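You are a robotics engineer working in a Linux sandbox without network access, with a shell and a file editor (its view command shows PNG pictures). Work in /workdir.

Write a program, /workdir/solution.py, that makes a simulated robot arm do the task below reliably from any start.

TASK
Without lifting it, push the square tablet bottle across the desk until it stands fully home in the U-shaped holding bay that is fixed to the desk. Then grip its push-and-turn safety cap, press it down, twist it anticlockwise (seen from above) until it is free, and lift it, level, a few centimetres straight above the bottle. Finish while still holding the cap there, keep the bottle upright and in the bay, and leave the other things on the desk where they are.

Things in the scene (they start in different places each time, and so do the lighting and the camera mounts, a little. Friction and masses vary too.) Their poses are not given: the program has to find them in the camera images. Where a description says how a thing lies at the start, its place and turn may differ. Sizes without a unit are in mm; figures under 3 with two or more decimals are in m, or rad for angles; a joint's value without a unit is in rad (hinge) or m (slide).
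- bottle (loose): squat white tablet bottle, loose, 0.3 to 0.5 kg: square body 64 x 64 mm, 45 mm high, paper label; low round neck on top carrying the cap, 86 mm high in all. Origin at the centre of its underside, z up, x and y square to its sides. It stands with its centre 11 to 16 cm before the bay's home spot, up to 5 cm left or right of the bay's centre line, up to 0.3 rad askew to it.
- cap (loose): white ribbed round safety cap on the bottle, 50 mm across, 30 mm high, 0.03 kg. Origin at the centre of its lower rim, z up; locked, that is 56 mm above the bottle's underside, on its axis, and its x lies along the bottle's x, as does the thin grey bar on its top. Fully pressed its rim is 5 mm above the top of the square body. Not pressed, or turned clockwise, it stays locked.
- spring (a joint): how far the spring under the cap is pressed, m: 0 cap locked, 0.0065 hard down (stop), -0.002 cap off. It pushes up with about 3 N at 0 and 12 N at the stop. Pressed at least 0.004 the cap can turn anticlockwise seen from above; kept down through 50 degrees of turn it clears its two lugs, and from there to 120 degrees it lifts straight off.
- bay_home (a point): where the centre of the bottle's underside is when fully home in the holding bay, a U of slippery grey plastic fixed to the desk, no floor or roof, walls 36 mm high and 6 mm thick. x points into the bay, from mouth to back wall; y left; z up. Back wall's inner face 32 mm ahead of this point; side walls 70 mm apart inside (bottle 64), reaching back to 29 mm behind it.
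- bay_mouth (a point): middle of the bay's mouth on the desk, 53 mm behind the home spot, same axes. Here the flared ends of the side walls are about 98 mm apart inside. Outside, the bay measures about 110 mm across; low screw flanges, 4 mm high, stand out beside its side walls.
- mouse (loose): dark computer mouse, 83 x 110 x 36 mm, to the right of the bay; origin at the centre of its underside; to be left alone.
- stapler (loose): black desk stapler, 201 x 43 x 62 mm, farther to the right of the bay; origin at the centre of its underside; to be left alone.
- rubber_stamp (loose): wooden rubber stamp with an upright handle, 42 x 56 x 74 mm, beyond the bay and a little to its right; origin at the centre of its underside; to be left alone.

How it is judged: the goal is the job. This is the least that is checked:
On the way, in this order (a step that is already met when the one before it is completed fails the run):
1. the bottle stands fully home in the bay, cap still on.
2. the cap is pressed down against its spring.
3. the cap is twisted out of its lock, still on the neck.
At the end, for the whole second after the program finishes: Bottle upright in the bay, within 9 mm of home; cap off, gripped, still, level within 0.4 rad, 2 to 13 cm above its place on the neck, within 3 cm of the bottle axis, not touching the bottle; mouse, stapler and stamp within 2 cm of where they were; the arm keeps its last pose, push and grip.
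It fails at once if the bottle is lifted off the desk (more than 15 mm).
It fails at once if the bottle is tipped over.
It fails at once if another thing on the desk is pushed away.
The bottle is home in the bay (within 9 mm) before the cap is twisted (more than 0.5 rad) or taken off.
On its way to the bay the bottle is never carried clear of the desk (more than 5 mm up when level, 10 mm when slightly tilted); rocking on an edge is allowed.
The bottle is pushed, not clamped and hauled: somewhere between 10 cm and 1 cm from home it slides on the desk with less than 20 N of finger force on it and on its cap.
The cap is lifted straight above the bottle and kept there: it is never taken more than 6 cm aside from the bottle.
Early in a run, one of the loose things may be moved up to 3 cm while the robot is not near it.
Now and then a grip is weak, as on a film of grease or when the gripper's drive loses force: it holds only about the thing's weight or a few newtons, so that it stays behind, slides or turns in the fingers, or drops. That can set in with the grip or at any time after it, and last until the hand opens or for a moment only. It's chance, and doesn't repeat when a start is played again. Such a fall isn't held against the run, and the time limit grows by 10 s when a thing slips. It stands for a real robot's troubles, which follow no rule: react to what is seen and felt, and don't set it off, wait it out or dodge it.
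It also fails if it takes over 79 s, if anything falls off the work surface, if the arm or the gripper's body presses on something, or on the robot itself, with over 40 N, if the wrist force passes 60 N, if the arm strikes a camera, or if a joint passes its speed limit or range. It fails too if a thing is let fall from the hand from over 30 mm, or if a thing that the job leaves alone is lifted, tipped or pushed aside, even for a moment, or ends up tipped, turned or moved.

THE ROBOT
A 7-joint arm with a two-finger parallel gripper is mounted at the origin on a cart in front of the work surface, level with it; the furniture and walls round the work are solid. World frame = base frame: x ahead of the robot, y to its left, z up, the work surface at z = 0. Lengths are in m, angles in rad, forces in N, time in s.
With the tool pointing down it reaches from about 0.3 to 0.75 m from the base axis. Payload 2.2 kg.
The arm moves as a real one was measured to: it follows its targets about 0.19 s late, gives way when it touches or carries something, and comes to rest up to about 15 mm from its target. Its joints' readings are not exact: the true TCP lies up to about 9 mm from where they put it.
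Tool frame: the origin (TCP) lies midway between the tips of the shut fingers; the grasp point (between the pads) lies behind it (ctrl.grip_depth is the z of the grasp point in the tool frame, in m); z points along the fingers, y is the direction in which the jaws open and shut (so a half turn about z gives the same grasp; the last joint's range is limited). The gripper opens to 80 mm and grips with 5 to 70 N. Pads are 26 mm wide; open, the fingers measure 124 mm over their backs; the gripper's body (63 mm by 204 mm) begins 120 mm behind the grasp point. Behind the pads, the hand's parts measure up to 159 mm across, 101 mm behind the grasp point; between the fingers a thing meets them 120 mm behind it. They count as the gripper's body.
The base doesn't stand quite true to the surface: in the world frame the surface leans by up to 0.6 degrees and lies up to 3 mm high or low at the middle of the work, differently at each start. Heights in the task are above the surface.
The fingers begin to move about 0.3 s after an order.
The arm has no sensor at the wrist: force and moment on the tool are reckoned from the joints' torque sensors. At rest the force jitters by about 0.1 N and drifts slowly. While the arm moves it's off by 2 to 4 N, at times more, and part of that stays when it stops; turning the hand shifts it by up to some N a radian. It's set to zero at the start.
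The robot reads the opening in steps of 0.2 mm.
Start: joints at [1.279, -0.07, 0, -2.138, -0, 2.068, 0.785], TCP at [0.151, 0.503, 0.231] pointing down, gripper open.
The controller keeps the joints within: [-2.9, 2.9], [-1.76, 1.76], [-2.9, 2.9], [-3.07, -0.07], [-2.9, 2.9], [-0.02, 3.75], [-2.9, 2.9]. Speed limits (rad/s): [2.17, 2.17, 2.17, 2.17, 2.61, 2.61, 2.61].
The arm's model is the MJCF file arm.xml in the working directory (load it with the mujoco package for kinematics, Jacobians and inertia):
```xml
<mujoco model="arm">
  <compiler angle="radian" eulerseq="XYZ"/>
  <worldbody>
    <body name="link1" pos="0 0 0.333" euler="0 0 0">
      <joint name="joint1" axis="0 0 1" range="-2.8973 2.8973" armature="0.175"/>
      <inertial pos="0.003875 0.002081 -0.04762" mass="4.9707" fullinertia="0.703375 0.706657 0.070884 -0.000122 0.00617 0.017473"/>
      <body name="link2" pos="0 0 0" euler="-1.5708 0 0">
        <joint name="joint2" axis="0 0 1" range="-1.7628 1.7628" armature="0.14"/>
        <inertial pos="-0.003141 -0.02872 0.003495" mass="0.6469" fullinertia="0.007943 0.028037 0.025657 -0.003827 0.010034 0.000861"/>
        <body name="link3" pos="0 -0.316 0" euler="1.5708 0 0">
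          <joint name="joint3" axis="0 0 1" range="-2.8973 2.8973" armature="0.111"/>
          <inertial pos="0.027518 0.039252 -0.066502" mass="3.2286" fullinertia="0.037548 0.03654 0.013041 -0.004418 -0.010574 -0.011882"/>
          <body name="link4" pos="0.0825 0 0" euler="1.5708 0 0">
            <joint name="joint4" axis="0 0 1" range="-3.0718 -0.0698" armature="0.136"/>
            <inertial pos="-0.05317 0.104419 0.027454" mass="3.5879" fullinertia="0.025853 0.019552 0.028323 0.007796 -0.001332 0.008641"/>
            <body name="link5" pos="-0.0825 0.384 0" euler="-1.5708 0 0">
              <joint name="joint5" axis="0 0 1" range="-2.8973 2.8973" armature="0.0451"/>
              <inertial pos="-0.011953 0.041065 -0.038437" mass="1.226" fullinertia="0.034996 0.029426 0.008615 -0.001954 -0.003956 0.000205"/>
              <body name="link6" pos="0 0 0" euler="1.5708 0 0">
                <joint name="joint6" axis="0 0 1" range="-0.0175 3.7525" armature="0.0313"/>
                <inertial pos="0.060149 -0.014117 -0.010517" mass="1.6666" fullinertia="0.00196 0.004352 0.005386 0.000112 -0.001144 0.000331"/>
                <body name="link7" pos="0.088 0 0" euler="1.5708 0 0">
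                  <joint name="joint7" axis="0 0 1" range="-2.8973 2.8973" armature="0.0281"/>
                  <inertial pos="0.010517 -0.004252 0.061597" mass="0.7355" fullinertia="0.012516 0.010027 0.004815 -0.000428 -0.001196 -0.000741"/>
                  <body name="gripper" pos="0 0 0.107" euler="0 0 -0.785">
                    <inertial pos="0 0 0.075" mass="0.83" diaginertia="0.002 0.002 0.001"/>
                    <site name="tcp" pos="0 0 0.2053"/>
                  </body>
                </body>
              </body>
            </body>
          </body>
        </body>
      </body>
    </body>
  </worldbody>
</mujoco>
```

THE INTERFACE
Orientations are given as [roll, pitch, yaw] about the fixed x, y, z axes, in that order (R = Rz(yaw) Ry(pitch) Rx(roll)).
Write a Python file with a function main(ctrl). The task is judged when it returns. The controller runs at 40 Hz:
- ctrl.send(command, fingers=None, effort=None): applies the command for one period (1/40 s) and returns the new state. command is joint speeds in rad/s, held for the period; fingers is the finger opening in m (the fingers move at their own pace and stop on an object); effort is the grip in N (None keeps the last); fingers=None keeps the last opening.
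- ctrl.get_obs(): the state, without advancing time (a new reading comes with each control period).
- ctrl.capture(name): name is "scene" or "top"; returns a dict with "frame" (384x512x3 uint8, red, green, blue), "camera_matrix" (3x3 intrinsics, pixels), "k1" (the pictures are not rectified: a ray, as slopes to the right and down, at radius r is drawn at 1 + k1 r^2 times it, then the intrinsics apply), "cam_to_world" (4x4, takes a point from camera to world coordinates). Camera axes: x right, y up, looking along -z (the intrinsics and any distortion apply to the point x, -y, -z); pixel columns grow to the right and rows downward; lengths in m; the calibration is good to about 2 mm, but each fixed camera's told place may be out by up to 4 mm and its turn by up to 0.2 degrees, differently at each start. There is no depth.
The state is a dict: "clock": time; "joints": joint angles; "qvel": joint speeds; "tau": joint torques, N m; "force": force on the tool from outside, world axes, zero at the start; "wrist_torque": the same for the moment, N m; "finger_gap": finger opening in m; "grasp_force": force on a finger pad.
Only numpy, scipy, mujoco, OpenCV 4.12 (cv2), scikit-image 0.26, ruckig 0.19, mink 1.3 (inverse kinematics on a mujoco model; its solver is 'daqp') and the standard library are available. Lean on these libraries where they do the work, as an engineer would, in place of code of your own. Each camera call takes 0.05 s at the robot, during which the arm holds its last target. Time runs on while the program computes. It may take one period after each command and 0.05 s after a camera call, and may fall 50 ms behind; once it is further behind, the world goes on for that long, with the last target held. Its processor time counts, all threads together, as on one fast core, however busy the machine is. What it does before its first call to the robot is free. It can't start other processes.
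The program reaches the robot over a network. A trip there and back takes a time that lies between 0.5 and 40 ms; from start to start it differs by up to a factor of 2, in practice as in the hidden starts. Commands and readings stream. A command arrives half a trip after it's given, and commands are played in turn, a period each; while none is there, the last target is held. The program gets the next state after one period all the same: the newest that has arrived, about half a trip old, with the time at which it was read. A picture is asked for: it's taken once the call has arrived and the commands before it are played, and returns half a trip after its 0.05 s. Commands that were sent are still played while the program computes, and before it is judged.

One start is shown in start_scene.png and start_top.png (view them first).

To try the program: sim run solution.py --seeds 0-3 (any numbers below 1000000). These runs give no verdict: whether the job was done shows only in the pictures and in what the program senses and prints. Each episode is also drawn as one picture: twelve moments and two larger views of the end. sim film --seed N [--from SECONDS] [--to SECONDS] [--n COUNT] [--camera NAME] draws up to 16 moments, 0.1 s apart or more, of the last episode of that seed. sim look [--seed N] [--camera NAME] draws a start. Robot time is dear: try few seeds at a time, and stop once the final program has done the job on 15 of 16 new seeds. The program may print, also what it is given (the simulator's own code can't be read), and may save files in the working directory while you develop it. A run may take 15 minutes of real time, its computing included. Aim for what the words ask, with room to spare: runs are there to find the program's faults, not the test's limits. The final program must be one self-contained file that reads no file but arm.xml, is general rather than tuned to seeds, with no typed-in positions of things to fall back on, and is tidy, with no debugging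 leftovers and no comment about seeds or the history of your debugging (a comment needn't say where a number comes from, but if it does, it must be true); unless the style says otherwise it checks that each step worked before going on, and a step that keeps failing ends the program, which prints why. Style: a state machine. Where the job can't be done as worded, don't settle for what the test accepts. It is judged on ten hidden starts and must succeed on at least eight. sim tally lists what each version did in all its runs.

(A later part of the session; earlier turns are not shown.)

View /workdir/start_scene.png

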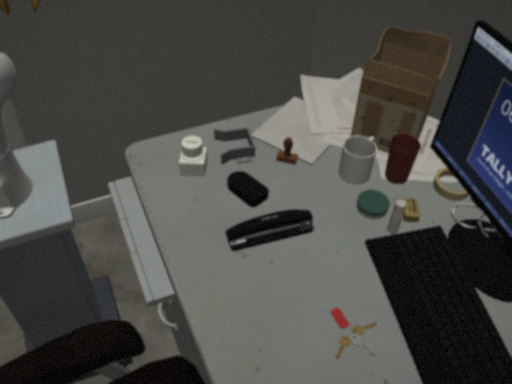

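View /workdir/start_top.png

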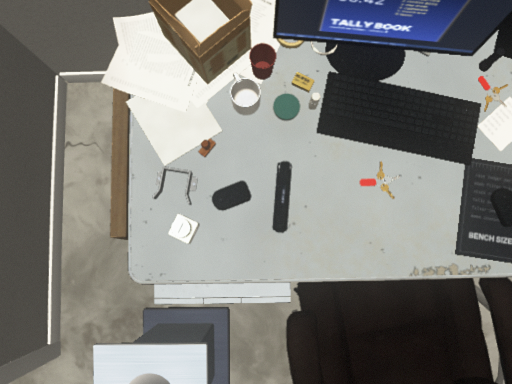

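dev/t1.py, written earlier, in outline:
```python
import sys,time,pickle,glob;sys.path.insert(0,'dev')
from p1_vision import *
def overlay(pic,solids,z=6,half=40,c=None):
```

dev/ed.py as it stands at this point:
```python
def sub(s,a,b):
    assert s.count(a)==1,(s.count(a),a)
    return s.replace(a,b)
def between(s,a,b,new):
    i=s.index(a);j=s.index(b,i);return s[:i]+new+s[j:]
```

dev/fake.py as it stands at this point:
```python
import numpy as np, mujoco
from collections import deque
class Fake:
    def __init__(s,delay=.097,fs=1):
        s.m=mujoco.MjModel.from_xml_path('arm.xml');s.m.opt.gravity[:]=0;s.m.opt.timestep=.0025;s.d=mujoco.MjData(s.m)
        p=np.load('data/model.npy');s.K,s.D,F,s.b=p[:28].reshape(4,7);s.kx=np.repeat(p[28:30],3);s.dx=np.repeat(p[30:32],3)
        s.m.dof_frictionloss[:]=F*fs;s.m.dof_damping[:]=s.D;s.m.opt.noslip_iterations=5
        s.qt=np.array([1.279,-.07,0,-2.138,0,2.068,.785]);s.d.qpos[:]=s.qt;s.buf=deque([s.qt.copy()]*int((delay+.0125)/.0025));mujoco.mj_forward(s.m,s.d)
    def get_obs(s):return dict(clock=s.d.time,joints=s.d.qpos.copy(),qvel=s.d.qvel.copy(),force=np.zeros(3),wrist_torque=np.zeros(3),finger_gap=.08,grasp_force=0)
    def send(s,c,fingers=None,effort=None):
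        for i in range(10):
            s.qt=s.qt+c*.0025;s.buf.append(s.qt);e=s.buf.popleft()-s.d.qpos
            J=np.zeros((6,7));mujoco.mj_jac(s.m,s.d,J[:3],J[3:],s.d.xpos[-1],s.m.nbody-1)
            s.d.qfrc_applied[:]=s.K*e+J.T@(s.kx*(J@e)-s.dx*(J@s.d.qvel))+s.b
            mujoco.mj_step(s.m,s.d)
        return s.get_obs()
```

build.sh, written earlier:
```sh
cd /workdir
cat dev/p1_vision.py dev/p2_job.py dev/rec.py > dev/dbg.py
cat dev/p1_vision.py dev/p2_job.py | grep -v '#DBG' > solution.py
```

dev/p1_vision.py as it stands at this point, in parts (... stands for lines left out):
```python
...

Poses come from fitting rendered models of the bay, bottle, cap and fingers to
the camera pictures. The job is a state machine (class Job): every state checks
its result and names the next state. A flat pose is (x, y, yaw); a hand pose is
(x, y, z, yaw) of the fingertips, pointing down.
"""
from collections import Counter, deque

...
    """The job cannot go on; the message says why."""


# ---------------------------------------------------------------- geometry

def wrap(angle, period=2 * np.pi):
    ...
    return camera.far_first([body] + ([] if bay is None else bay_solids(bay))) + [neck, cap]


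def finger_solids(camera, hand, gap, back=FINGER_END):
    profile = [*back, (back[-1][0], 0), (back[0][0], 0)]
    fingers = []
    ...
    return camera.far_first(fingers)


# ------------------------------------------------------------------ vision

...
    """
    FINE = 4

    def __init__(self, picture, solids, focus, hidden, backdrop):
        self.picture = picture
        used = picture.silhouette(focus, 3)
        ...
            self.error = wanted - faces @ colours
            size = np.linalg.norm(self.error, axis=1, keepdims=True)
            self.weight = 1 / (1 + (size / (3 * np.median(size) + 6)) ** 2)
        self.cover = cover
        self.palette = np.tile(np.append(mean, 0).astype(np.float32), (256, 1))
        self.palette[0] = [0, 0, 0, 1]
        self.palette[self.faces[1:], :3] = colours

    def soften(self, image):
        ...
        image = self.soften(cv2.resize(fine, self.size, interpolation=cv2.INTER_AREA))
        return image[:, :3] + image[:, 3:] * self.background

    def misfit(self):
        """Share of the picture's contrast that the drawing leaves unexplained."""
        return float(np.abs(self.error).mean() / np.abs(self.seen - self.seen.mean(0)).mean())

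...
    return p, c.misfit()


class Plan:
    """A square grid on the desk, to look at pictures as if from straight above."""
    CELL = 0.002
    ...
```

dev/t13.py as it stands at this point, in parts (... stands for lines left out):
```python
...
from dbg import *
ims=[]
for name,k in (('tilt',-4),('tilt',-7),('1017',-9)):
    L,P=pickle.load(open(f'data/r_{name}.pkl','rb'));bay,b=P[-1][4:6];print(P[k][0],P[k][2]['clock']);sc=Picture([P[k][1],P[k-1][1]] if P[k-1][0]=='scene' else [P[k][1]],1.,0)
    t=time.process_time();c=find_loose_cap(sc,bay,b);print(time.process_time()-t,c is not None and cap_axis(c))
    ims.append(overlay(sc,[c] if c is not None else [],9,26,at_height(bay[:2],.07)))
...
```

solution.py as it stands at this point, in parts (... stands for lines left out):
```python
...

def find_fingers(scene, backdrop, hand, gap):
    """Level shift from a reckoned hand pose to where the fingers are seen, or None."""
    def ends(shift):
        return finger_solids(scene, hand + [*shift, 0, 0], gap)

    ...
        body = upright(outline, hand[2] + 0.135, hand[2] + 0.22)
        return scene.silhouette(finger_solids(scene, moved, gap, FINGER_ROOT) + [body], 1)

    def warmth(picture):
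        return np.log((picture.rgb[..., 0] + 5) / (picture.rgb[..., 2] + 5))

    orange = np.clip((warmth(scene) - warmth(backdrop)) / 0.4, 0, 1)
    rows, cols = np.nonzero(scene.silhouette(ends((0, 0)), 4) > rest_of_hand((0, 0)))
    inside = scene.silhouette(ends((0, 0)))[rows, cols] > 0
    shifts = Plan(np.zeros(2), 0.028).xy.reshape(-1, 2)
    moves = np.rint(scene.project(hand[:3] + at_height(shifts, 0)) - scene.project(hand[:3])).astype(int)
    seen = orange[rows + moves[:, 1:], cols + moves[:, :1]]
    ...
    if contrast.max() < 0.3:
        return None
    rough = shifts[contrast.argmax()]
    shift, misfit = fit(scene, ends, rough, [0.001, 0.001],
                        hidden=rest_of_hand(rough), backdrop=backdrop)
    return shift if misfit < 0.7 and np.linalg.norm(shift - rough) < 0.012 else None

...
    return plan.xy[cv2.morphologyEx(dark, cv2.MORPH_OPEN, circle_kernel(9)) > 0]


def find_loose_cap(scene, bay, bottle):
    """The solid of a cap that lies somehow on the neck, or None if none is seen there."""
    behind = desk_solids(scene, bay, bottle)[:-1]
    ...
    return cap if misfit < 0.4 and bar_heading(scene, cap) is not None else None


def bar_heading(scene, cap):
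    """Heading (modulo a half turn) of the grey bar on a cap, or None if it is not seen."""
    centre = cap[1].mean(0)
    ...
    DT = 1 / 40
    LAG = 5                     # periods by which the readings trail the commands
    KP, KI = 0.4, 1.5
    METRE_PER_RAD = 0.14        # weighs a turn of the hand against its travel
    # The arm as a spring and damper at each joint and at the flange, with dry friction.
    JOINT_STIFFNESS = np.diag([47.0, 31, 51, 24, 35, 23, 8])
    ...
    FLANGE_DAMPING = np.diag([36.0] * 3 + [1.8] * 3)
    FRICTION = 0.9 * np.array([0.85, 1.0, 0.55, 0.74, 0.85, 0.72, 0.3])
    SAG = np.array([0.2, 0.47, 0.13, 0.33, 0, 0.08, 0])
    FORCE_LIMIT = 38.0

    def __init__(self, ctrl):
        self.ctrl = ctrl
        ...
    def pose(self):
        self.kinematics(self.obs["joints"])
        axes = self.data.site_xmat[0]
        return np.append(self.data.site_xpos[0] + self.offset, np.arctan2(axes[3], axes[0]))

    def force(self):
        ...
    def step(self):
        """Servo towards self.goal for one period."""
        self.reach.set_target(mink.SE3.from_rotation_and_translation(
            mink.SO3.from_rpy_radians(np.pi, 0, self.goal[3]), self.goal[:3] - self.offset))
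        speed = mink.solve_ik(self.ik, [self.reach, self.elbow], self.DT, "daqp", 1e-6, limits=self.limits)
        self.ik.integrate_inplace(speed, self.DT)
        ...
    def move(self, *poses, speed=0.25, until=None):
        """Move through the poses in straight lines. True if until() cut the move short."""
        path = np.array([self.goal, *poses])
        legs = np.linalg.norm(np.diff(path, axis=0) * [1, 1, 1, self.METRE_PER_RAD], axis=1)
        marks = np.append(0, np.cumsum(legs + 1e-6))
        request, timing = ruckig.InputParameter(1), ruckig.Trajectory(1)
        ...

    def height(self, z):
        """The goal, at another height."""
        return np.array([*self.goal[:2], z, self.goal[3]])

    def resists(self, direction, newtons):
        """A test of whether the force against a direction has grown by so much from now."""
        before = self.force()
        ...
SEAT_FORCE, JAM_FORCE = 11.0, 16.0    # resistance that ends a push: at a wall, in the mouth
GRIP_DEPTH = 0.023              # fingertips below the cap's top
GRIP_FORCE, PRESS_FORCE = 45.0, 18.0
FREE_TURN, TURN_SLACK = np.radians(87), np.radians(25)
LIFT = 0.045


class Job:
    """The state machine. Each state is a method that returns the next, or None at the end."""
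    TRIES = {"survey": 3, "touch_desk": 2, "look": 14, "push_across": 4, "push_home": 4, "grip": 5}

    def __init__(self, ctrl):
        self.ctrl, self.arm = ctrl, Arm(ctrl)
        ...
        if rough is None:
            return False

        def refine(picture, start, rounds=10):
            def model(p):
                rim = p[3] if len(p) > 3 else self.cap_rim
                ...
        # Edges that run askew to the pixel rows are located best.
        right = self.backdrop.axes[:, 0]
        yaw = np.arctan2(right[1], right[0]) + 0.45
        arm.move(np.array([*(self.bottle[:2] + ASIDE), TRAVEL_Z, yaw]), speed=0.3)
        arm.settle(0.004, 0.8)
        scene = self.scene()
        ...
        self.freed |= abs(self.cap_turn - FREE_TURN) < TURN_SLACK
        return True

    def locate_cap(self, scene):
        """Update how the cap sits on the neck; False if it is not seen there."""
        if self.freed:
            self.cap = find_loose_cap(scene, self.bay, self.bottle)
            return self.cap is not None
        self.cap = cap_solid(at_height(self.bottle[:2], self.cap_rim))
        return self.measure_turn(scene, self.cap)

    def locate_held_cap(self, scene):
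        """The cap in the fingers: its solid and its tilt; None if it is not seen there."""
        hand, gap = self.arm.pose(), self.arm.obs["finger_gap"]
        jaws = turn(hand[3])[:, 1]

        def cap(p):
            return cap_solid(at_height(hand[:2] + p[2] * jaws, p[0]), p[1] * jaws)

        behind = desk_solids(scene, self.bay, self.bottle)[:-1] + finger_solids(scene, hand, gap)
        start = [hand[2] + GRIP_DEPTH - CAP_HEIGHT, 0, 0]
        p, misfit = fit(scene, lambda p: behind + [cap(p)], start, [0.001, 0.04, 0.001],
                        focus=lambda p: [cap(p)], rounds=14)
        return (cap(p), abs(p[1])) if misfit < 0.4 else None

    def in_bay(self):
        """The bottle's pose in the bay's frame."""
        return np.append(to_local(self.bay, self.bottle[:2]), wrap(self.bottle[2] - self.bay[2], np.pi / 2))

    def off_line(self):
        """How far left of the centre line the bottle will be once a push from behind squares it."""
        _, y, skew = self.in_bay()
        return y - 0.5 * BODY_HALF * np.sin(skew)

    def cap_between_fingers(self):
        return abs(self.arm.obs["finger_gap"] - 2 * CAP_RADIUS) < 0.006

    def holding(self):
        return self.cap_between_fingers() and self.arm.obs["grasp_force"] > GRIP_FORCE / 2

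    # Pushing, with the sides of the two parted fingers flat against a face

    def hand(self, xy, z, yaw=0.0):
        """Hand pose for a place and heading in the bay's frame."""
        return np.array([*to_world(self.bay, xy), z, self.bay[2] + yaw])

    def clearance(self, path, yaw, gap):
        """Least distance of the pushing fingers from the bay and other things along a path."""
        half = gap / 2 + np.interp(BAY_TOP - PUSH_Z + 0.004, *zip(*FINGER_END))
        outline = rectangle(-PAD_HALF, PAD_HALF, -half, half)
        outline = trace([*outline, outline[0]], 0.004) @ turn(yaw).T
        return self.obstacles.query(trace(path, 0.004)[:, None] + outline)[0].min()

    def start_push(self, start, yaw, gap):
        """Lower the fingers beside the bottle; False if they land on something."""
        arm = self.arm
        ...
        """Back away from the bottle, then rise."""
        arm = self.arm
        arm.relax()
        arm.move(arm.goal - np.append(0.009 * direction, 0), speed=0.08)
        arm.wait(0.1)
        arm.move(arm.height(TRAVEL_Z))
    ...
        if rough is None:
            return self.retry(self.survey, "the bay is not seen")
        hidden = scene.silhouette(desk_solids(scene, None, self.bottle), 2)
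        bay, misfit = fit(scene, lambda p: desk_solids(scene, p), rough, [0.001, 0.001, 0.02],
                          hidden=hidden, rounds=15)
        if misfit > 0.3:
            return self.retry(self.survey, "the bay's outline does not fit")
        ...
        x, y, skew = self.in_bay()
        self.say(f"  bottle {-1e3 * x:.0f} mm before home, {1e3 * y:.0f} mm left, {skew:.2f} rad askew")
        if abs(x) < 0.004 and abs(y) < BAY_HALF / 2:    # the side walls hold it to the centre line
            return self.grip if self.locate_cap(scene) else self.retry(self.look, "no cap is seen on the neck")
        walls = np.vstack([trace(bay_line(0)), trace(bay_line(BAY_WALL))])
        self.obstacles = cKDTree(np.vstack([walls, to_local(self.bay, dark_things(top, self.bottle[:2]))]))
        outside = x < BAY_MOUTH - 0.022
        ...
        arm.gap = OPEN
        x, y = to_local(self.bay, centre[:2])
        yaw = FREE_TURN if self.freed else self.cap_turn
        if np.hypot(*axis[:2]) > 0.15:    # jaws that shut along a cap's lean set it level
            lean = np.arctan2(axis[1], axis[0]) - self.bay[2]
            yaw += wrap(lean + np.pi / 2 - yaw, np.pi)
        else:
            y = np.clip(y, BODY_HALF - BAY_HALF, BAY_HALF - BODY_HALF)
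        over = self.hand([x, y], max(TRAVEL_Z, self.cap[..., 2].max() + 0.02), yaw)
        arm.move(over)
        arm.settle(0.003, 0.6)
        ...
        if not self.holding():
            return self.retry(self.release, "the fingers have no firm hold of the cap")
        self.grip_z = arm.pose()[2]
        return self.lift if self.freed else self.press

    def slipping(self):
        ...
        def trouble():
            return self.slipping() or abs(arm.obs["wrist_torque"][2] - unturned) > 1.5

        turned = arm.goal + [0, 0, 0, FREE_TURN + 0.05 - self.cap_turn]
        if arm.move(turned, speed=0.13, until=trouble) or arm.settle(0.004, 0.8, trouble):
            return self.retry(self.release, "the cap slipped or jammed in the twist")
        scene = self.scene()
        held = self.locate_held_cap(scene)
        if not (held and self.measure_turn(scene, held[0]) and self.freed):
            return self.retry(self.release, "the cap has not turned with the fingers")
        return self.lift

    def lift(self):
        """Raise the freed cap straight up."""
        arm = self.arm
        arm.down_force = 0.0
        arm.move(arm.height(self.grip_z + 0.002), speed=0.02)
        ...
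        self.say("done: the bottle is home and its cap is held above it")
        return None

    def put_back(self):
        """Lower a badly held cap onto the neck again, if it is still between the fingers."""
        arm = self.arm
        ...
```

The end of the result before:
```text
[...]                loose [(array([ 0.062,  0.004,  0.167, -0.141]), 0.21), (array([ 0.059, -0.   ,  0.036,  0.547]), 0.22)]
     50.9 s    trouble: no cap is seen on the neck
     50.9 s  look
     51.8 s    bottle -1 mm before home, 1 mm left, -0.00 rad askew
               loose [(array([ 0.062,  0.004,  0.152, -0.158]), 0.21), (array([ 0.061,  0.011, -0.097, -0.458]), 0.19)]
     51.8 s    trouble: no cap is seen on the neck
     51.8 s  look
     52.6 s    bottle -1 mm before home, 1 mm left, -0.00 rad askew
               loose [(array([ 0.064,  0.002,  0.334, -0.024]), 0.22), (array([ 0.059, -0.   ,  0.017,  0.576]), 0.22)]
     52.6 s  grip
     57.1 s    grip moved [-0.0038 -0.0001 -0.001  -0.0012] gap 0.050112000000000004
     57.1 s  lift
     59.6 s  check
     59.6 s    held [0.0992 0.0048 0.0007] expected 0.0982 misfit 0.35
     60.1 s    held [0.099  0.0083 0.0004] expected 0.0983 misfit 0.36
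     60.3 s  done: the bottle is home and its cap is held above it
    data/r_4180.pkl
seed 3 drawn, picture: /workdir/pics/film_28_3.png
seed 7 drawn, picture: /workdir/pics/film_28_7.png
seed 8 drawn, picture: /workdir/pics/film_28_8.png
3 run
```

```bash
cd /workdir; cp data/r_4180.pkl data/r_tilt2.pkl;cp data/r_7917.pkl data/r_tilt3.pkl; python - <<'E'
import sys;sys.path.insert(0,'dev')
from t1 import *
ims=[]
for nm,t in (('tilt2',44.6),('tilt3',43.5)):
  L,P=pickle.load(open(f'data/r_{nm}.pkl','rb'));bay=P[-1][4]
  k=next(i for i,p in enumerate(P) if p[2]['clock']>t-.1)
  for k in (k,k+2,-2,-1): ims.append(overlay(Picture([P[k][1]],1,0),[],9,26,at_height(bay[:2],.07)))
sheet(ims,'pics/a.png')
E
```

View /workdir/pics/a.png

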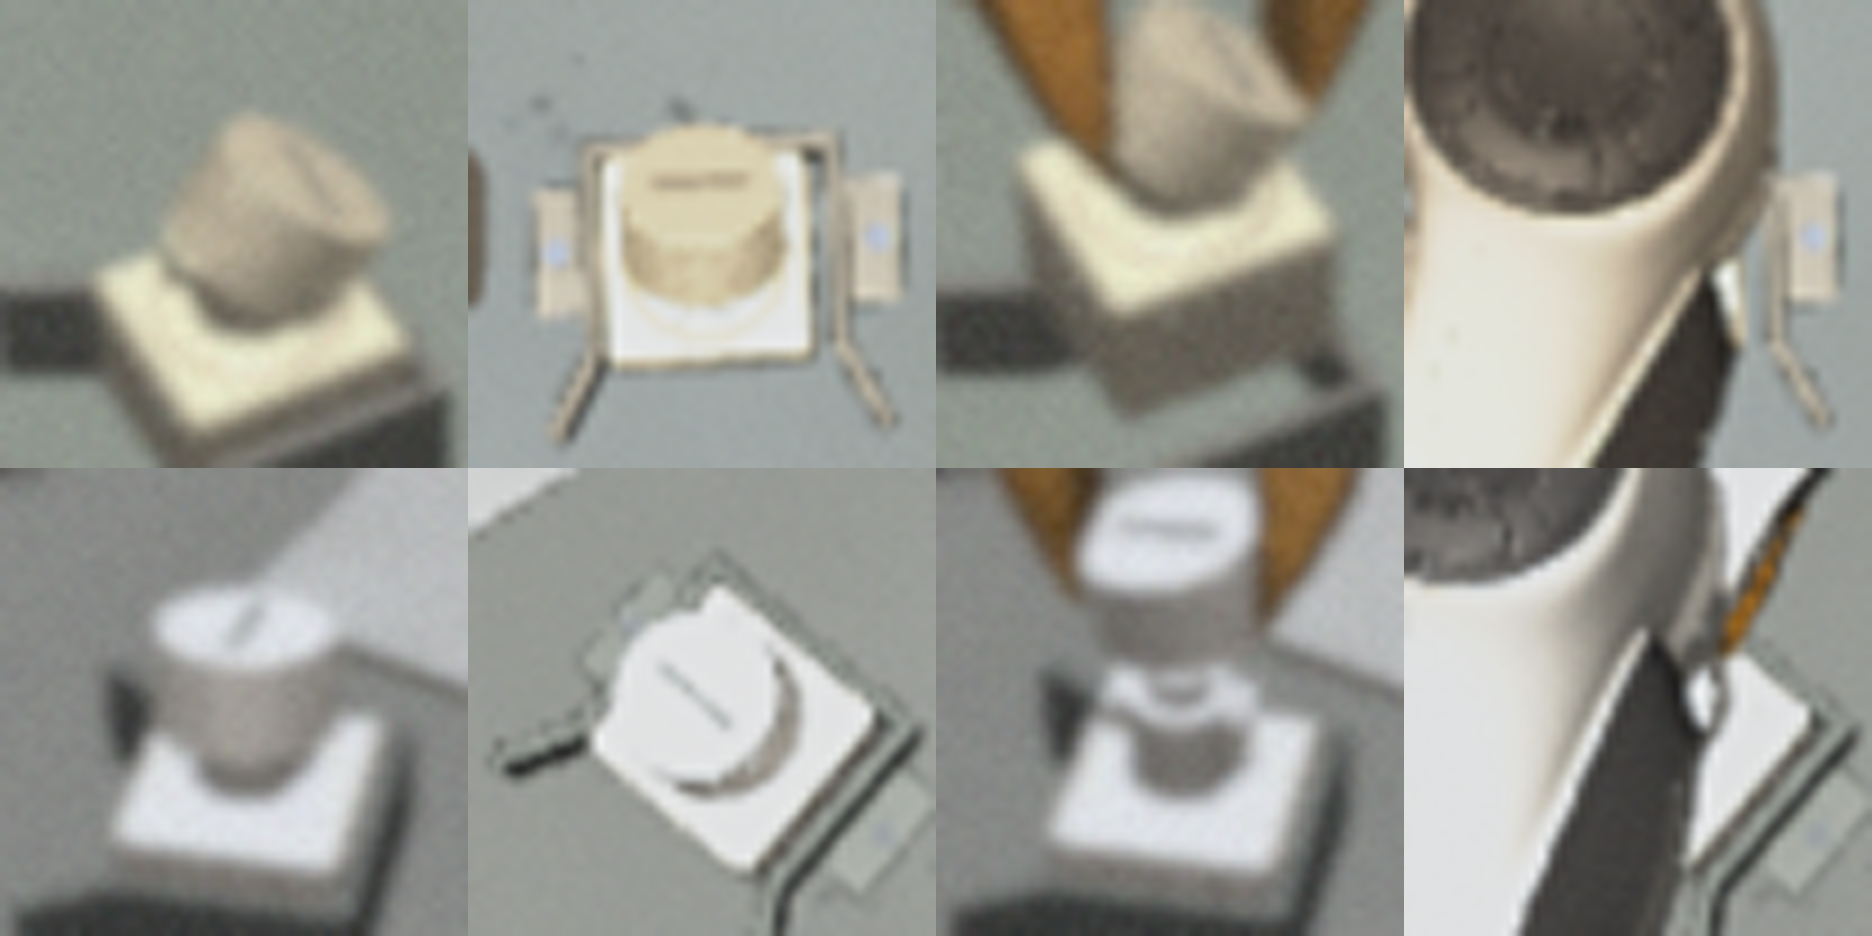

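```bash
cd /workdir; python - <<'E'
import sys;sys.path.insert(0,'dev')
from ed import *
v=open('dev/p1_vision.py').read()
v=sub(v,'''a hand pose is
(x, y, z, yaw) of the fingertips, pointing down.''','''a hand pose is
(x, y, z, yaw, pitch) of the fingertips, pointing down but for the pitch, which
is about the line along which the jaws shut.''')
v=between(v,'def finger_solids','# -----------------------------------','''def hand_axes(hand):
    """Columns: across the pads, along the jaws, and up the fingers."""
    return Rotation.from_euler("ZY", hand[3:]).as_matrix()


def finger_solids(camera, hand, gap, back=FINGER_END):
    profile = [*back, (back[-1][0], 0), (back[0][0], 0)]
    fingers = np.array([[[(x, side * (gap / 2 + t), h) for h, t in profile]
                         for x in (-PAD_HALF, PAD_HALF)] for side in (1, -1)])
    return camera.far_first(fingers @ hand_axes(hand).T + hand[:3])


def hand_top_solids(camera, hand, gap):
    """Rough hulls of the rest of the hand, to mask it in pictures."""
    body = upright(rectangle(-0.035, 0.035, -0.105, 0.105), 0.135, 0.22)
    return finger_solids(camera, hand, gap, FINGER_ROOT) + [body @ hand_axes(hand).T + hand[:3]]


''')
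v=between(v,'def fit(','class Plan','''def fit(pictures, model, start, steps, focus=None, hidden=0, backdrop=None, rounds=10):
    """Gauss-Newton fit of the parameters p of the solids model(picture, p) to pictures.

    Only the surroundings of the solids focus(picture, p) are compared, and not the
    pixels masked as hidden. Returns the parameters and the mean misfit.
    """
    p, steps = np.array(start, float), np.asarray(steps)
    for _ in range(rounds):
        slopes, errors, misfits = [], [], []
        for picture in pictures:
            c = Comparison(picture, model(picture, p), (focus or model)(picture, p), hidden, backdrop)
            scale = np.sqrt(c.weight) / c.contrast
            slope = np.hstack([c.draw(model(picture, p + d)) - c.draw(model(picture, p - d))
                               for d in np.diag(steps)]) * scale / 2
            # Leave out whatever a change of the faces' colours explains as well.
            faces = c.cover[:, 1:] * np.sqrt(c.weight)
            slope -= faces @ np.linalg.solve(faces.T @ faces + 0.01 * np.eye(faces.shape[1]), faces.T @ slope)
            slopes.append(slope.reshape(-1, len(p), 3).swapaxes(1, 2).reshape(-1, len(p)))
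            errors.append((c.error * scale).ravel())
            misfits.append(c.misfit)
        move = np.linalg.lstsq(np.vstack(slopes), np.concatenate(errors), rcond=1e-3)[0]
        p += np.clip(move, -3, 3) * steps
        if np.abs(move).max() < 0.2:
            break
    return p, np.mean(misfits)


''')
v=between(v,'\n    def misfit(self)','\n\ndef fit','')
v=sub(v,'        self.cover = cover\n','''        self.cover = cover
        self.contrast = np.abs(self.seen - mean).mean()
        self.misfit = np.abs(self.error).mean() / self.contrast
''')
open('dev/p1_vision.py','w').write(v)

s=open('dev/p2_job.py').read()
s=between(s,'    def ends(shift)','    def warmth','''    def ends(_, shift):
        return finger_solids(scene, hand + [*shift, 0, 0, 0], gap)

    def rest(shift):
        return scene.silhouette(hand_top_solids(scene, hand + [*shift, 0, 0, 0], gap), 1)

''')
s=between(s,'    rows, cols = np.nonzero','    shifts = Plan','''    reckoned = ends(scene, (0, 0))
    rows, cols = np.nonzero(scene.silhouette(reckoned, 4) > rest((0, 0)))
    inside = scene.silhouette(reckoned)[rows, cols] > 0
''')
s=sub(s,'fit(scene, ends, rough, [0.001, 0.001],\n                        hidden=rest_of_hand(rough),','fit([scene], ends, rough, [0.001, 0.001], hidden=rest(rough),')
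s=between(s,'def find_loose_cap','def bar_heading','''def find_loose_cap(pictures, bay, bottle):
    """The solid of a cap that lies somehow on the neck, or None if none is seen there."""
    behind = {picture: desk_solids(picture, bay, bottle)[:-1] for picture in pictures}
    space = [upright(circle(CAP_RADIUS + 0.012) + bottle[:2], CAP_RIM, NECK_TOP + CAP_HEIGHT)]

    def model(picture, p):
        return behind[picture] + [cap_solid(p[:3], p[3:])]

    tilts = [(0, 0), *circle(0.3, 6), *circle(0.55, 8)]
    starts = [[*bottle[:2], rim, *tilt] for rim in (CAP_RIM + 0.002, CAP_RIM + 0.009) for tilt in tilts]
    starts.append([*bottle[:2], NECK_TOP - 0.004, 0, 0])
    starts.sort(key=lambda p: sum(Comparison(picture, model(picture, p), space).misfit for picture in pictures))
    fits = [fit(pictures, model, p, [0.001] * 3 + [0.04] * 2, focus=lambda *_: space, rounds=8)
            for p in starts[:2]]
    p, misfit = min(fits, key=lambda result: result[1])
    print("           loose", [((f[0] - [*bottle[:2], 0, 0, 0]).round(3), round(f[1], 2)) for f in fits])  #DBG
    cap = cap_solid(p[:3], p[3:])
    barred = any(bar_heading(picture, cap) is not None for picture in pictures)
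    return cap if misfit < 0.4 and barred else None


''')
# arm: pitch
s=sub(s,'return np.append(self.data.site_xpos[0] + self.offset, np.arctan2(axes[3], axes[0]))','return np.r_[self.data.site_xpos[0] + self.offset, np.arctan2(axes[3], axes[0]), -np.arcsin(axes[6])]')
s=sub(s,'from_rpy_radians(np.pi, 0, self.goal[3])','from_rpy_radians(np.pi, self.goal[4], self.goal[3])')
s=sub(s,'[1, 1, 1, self.METRE_PER_RAD]','self.LEVERS')
s=sub(s,'    METRE_PER_RAD = 0.14        # weighs a turn of the hand against its travel','    LEVERS = (1, 1, 1, 0.14, 0.35)    # weigh the turns of the hand against its travel')
s=sub(s,'return np.array([*self.goal[:2], z, self.goal[3]])','return np.r_[self.goal[:2], z, self.goal[3:]]')
s=sub(s,'''    def resists''','''    def pitched(self, angle, pivot):
        """The goal, pitched about a point by an angle or as far as the hand may."""
        angle = np.clip(self.goal[4] + angle, -self.PITCH_LIMIT, self.PITCH_LIMIT) - self.goal[4]
        swing = Rotation.from_rotvec(angle * hand_axes(self.goal)[:, 1])
        return np.r_[pivot + swing.apply(self.goal[:3] - pivot), self.goal[3], self.goal[4] + angle]

    def resists''')
s=sub(s,'    FORCE_LIMIT = 38.0\n','    FORCE_LIMIT, PITCH_LIMIT = 38.0, 0.45\n')
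s=sub(s,'TRAVEL_Z, yaw]), speed=0.3','TRAVEL_Z, yaw, 0]), speed=0.3')
s=sub(s,'z, self.bay[2] + yaw])','z, self.bay[2] + yaw, 0])')
s=sub(s,'arm.goal - np.append(0.009 * direction, 0)','arm.goal - np.r_[0.009 * direction, 0, 0]')
s=sub(s,'arm.goal + [0, 0, 0, FREE_TURN + 0.05 - self.cap_turn]','arm.goal + [0, 0, 0, FREE_TURN - self.cap_turn, 0]')
s=sub(s,'FREE_TURN, TURN_SLACK = np.radians(87), np.radians(25)','FREE_TURN, TURN_SLACK = np.radians(88), np.radians(25)')
s=between(s,'        def refine(picture','        self.say(f"  bottle {pose','''        def model(picture, p):
            rim = p[3] if len(p) > 3 else self.cap_rim
            return desk_solids(picture, self.bay, p[:3], cap_solid(at_height(p[:2], rim)))

        def focus(picture, p):
            return desk_solids(picture, None, p[:3])

        steps = [0.001, 0.001, 0.03]
        from_top, _ = fit([top], model, rough, steps, focus, rounds=3)
        pose, _ = fit([scene], model, from_top, steps, focus)
        pose, misfit = fit([scene], model, [*pose, self.cap_rim], steps + [0.001], focus)
''')
s=sub(s,'''fit(scene, lambda p: desk_solids(scene, p), rough, [0.001, 0.001, 0.02],
                          hidden''','fit([scene], desk_solids, rough, [0.001, 0.001, 0.02], hidden')
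s=sub(s,'def locate_cap(self, scene)','def locate_cap(self, top, scene)');s=sub(s,'find_loose_cap(scene, self','find_loose_cap([top, scene], self')
s=sub(s,'''            return self.grip if self.locate_cap(scene) else self.retry(self.look, "no cap is seen on the neck")
''','''            if not self.locate_cap(top, scene):
                return self.retry(self.look, "no cap is seen on the neck")
            return self.grip
''')
s=between(s,'    def locate_held_cap','    def in_bay','''    def locate_held_cap(self, scene):
        """The solid of the cap in the fingers, or None if it is not seen there."""
        hand, gap = self.arm.pose(), self.arm.obs["finger_gap"]
        middle, across = self.grasp_point(), scene.across(hand[:2])
        behind = desk_solids(scene, self.bay, self.bottle)[:-1] + finger_solids(scene, hand, gap)

        def cap(_, p):
            solid = cap_solid(np.zeros(3), p[2:])
            return [solid - solid.mean((0, 1)) + middle + at_height(p[1] * across, p[0])]

        p, misfit = fit([scene], lambda *args: behind + cap(*args), np.zeros(4),
                        [0.001, 0.001, 0.04, 0.04], focus=cap, rounds=14)
        self.say(f"  held {p.round(4)} misfit {misfit:.2f}")  #DBG
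        return cap(scene, p)[0] if misfit < 0.35 else None

    def bottle_shift(self, scene):
        """How far the bottle's body seems moved, up and to the right, while the hand is at the cap."""
        hand, gap = self.arm.pose(), self.arm.obs["finger_gap"]
        across = scene.across(self.bottle[:2])
        body, neck, _ = desk_solids(scene, None, self.bottle)
        above = upright(circle(CAP_RADIUS + 0.002) + hand[:2], CAP_RIM, hand[2] + CAP_HEIGHT)
        hidden = scene.silhouette([neck, above, *finger_solids(scene, hand, gap),
                                   *hand_top_solids(scene, hand, gap)], 1)

        def moved(_, p):
            return [body + at_height(p[1] * across, p[0])]

        p, misfit = fit([scene], lambda *args: scene.far_first(bay_solids(self.bay) + moved(*args)),
                        [0, 0], [0.001, 0.001], focus=moved, hidden=hidden)
        self.say(f"  body {p.round(4)} misfit {misfit:.2f}")  #DBG
        return p

    def grasp_point(self):
        """Where the middle of a well-held cap is."""
        hand = self.arm.pose()
        return hand[:3] + (GRIP_DEPTH - CAP_HEIGHT / 2) * hand_axes(hand)[:, 2]

    def lean(self, cap):
        """A cap's tilt about the line of the jaws."""
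        axis = cap_axis(cap)
        return np.arctan2(axis[:2] @ turn(self.arm.goal[3])[:, 0], axis[2])

''')
s=between(s,'        if np.hypot(*axis[:2]) > 0.15','        else:\n            y = np.clip','''        if np.hypot(*axis[:2]) > LEVEL:    # grip it so that a pitch of the hand can set it level
            yaw += wrap(np.arctan2(axis[1], axis[0]) - self.bay[2] - yaw, np.pi)
''')
s=sub(s,'LIFT = 0.045','LIFT = 0.042\nLEVEL = 0.12                    # tilt of the cap that is left uncorrected')
s=sub(s,'if not (held and self.measure_turn(scene, held[0]) and self.freed):','if held is None or not self.measure_turn(scene, held) or not self.freed:')
s=sub(s,'''has not turned with the fingers")
        return self.lift''','''has not turned with the fingers")
        arm.down_force = 0.0
        arm.move(arm.height(self.grip_z + 0.002), speed=0.02)
        arm.wait(0.2)
        self.cap = held
        return self.ease_off''')
s=sub(s,'self.lift if self.freed else','self.ease_off if self.freed else')
s=between(s,'    def lift','    def put_back','''    def ease_off(self):
        """Draw the freed cap a little way off the neck, and see that the bottle stays down."""
        arm = self.arm
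        arm.relax(yielding=True)
        before = self.bottle_shift(self.scene())
        caught = arm.resists(-DOWN, 10.0)
        way = arm.height(arm.goal[2] + 0.010)
        if abs(self.lean(self.cap)) > 2 * LEVEL:    # it hangs from its high side: raise the low one
            way = arm.pitched(-self.lean(self.cap), max(self.cap[0], key=lambda point: point[2]))
        if arm.move(way, speed=0.04 + 0.2 * abs(way[4]), until=lambda: caught() or not self.holding()):
            return self.retry(self.put_back, "the cap slipped or caught on the neck")
        arm.wait(0.1)
        if self.bottle_shift(self.scene())[0] - before[0] > 0.005:
            return self.retry(self.put_back, "the bottle rises with the cap")
        return self.lift

    def lift(self):
        """Raise the cap straight up."""
        arm = self.arm
        caught = arm.resists(-DOWN, 10.0)
        if arm.move(arm.height(CAP_RIM + LIFT + CAP_HEIGHT - GRIP_DEPTH), speed=0.05,
                    until=lambda: caught() or not self.cap_between_fingers()):
            return self.retry(self.put_back, "the cap slipped or caught on the way up")
        arm.yielding = False
        off_side = self.bay[2] + FREE_TURN - arm.goal[3]
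        if abs(off_side) > 0.4:    # let the scene camera see between the fingers
            arm.move(arm.goal + [0, 0, 0, off_side, 0], speed=0.12)
        arm.settle(0.003, 1.0)
        return self.check

    def check(self):
        """See that the cap hangs level and still in the fingers, and the bottle stands in the bay."""
        arm, drops = self.arm, []
        for pause in (0.25, 0.05):
            scene = self.scene()
            held = self.locate_held_cap(scene)
            if held is not None:
                drops.append(self.grasp_point()[2] - held[..., 2].mean())
            arm.wait(pause)
            if held is None or not self.holding() or drops[-1] > min(0.011, drops[0] + 0.002):
                return self.retry(self.put_back, "the cap is loose in the fingers")
        level = arm.pitched(-self.lean(held), self.grasp_point())
        if abs(level[4] - arm.goal[4]) > LEVEL:
            arm.move(level, speed=0.12)
            arm.settle(0.003, 1.0)
            return self.retry(self.check, "the cap hung askew")
        if np.arccos(cap_axis(held)[2]) > 0.28:
            return self.retry(self.put_back, "the cap cannot be set level")
        if np.abs(self.bottle_shift(scene)).max() > 0.008:
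            return self.retry(self.put_back, "the bottle has left its place")
        self.say("done: the bottle is home and its cap is held above it")
        return None

''')
s=sub(s,'"push_home": 4, "grip": 5}','"push_home": 4,\n             "grip": 5, "check": 7}')
v=open('dev/p1_vision.py').read();v=sub(v,'focus, hidden, backdrop):','focus, hidden=0, backdrop=None):');open('dev/p1_vision.py','w').write(v)
open('dev/p2_job.py','w').write(s)
E
sh dev/build.sh
cat > dev/t13.py <<'E'
import sys,pickle,time;sys.path.insert(0,'dev')
from t1 import overlay,sheet
from dbg import *
from fake import Fake
ims=[]
for name,t in (('tilt',43.5),('tilt2',44.6),('tilt3',43.5),('1017',45.2)):
    L,P=pickle.load(open(f'data/r_{name}.pkl','rb'));bay,b=P[-1][4:6]
    c=Fake();it=iter(P);c.capture=lambda n:next(it)[1];j=Job(c);j.say=lambda t:None;j.survey();j.say=print
    k=next(i for i,p in enumerate(P) if p[2]['clock']>t-.1)
    sc=Picture([P[k][1],P[k+1][1]],1.,0);top=Picture([P[k+2][1]],.6,j.top_shift)
    t=time.process_time();c=find_loose_cap([top,sc],bay,b);print(name,time.process_time()-t,c is not None and cap_axis(c))
    for p in (sc,top):ims.append(overlay(p,[c] if c is not None else [],9,26,at_height(bay[:2],.07)))
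    j.bottle=b;j.arm.obs=P[-2][2];j.arm.offset=P[-2][6];sc=Picture([P[-2][1]],1.,0)
    if name!='tilt':j.locate_held_cap(sc);j.bottle_shift(sc)
sheet(ims,'pics/a.png')
E
OMP_NUM_THREADS=1 python dev/t13.py
```

View /workdir/pics/a.png

```text
           loose [(array([ 0.001, -0.002,  0.064,  0.135,  0.318]), np.float64(0.18)), (array([ 0.001, -0.002,  0.064,  0.137,  0.315]), np.float64(0.19))]
tilt 1.3991725709999998 [ 0.3117 -0.1328  0.9408]
           loose [(array([ 0.001,  0.   ,  0.059, -0.014,  0.62 ]), np.float64(0.24)), (array([ 0.   ,  0.   ,  0.059, -0.014,  0.626]), np.float64(0.24))]
tilt2 1.265205891 [0.586  0.0135 0.8102]
  held [ 0.0002 -0.002   0.1216  0.4259] misfit 0.31
  body [ 0.0016 -0.0016] misfit 0.29
           loose [(array([-0.   ,  0.001,  0.064, -0.187,  0.134]), np.float64(0.15)), (array([-0.   ,  0.001,  0.064, -0.192,  0.143]), np.float64(0.15))]
tilt3 1.2253284129999997 [0.133  0.1854 0.9736]
  held [-0.0016  0.001  -0.1046 -0.1682] misfit 0.19
  body [-0.0002 -0.0001] misfit 0.07
           loose [(array([-0.001, -0.002,  0.06 ,  0.001, -0.002]), np.float64(0.15)), (array([-0.001, -0.002,  0.06 , -0.   , -0.002]), np.float64(0.15))]
1017 1.264598361000001 [-0.0021  0.0004  1.    ]
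  held [ 0.0013 -0.0001  0.0037 -0.0138] misfit 0.16
  body [0.0001 0.0003] misfit 0.11
```

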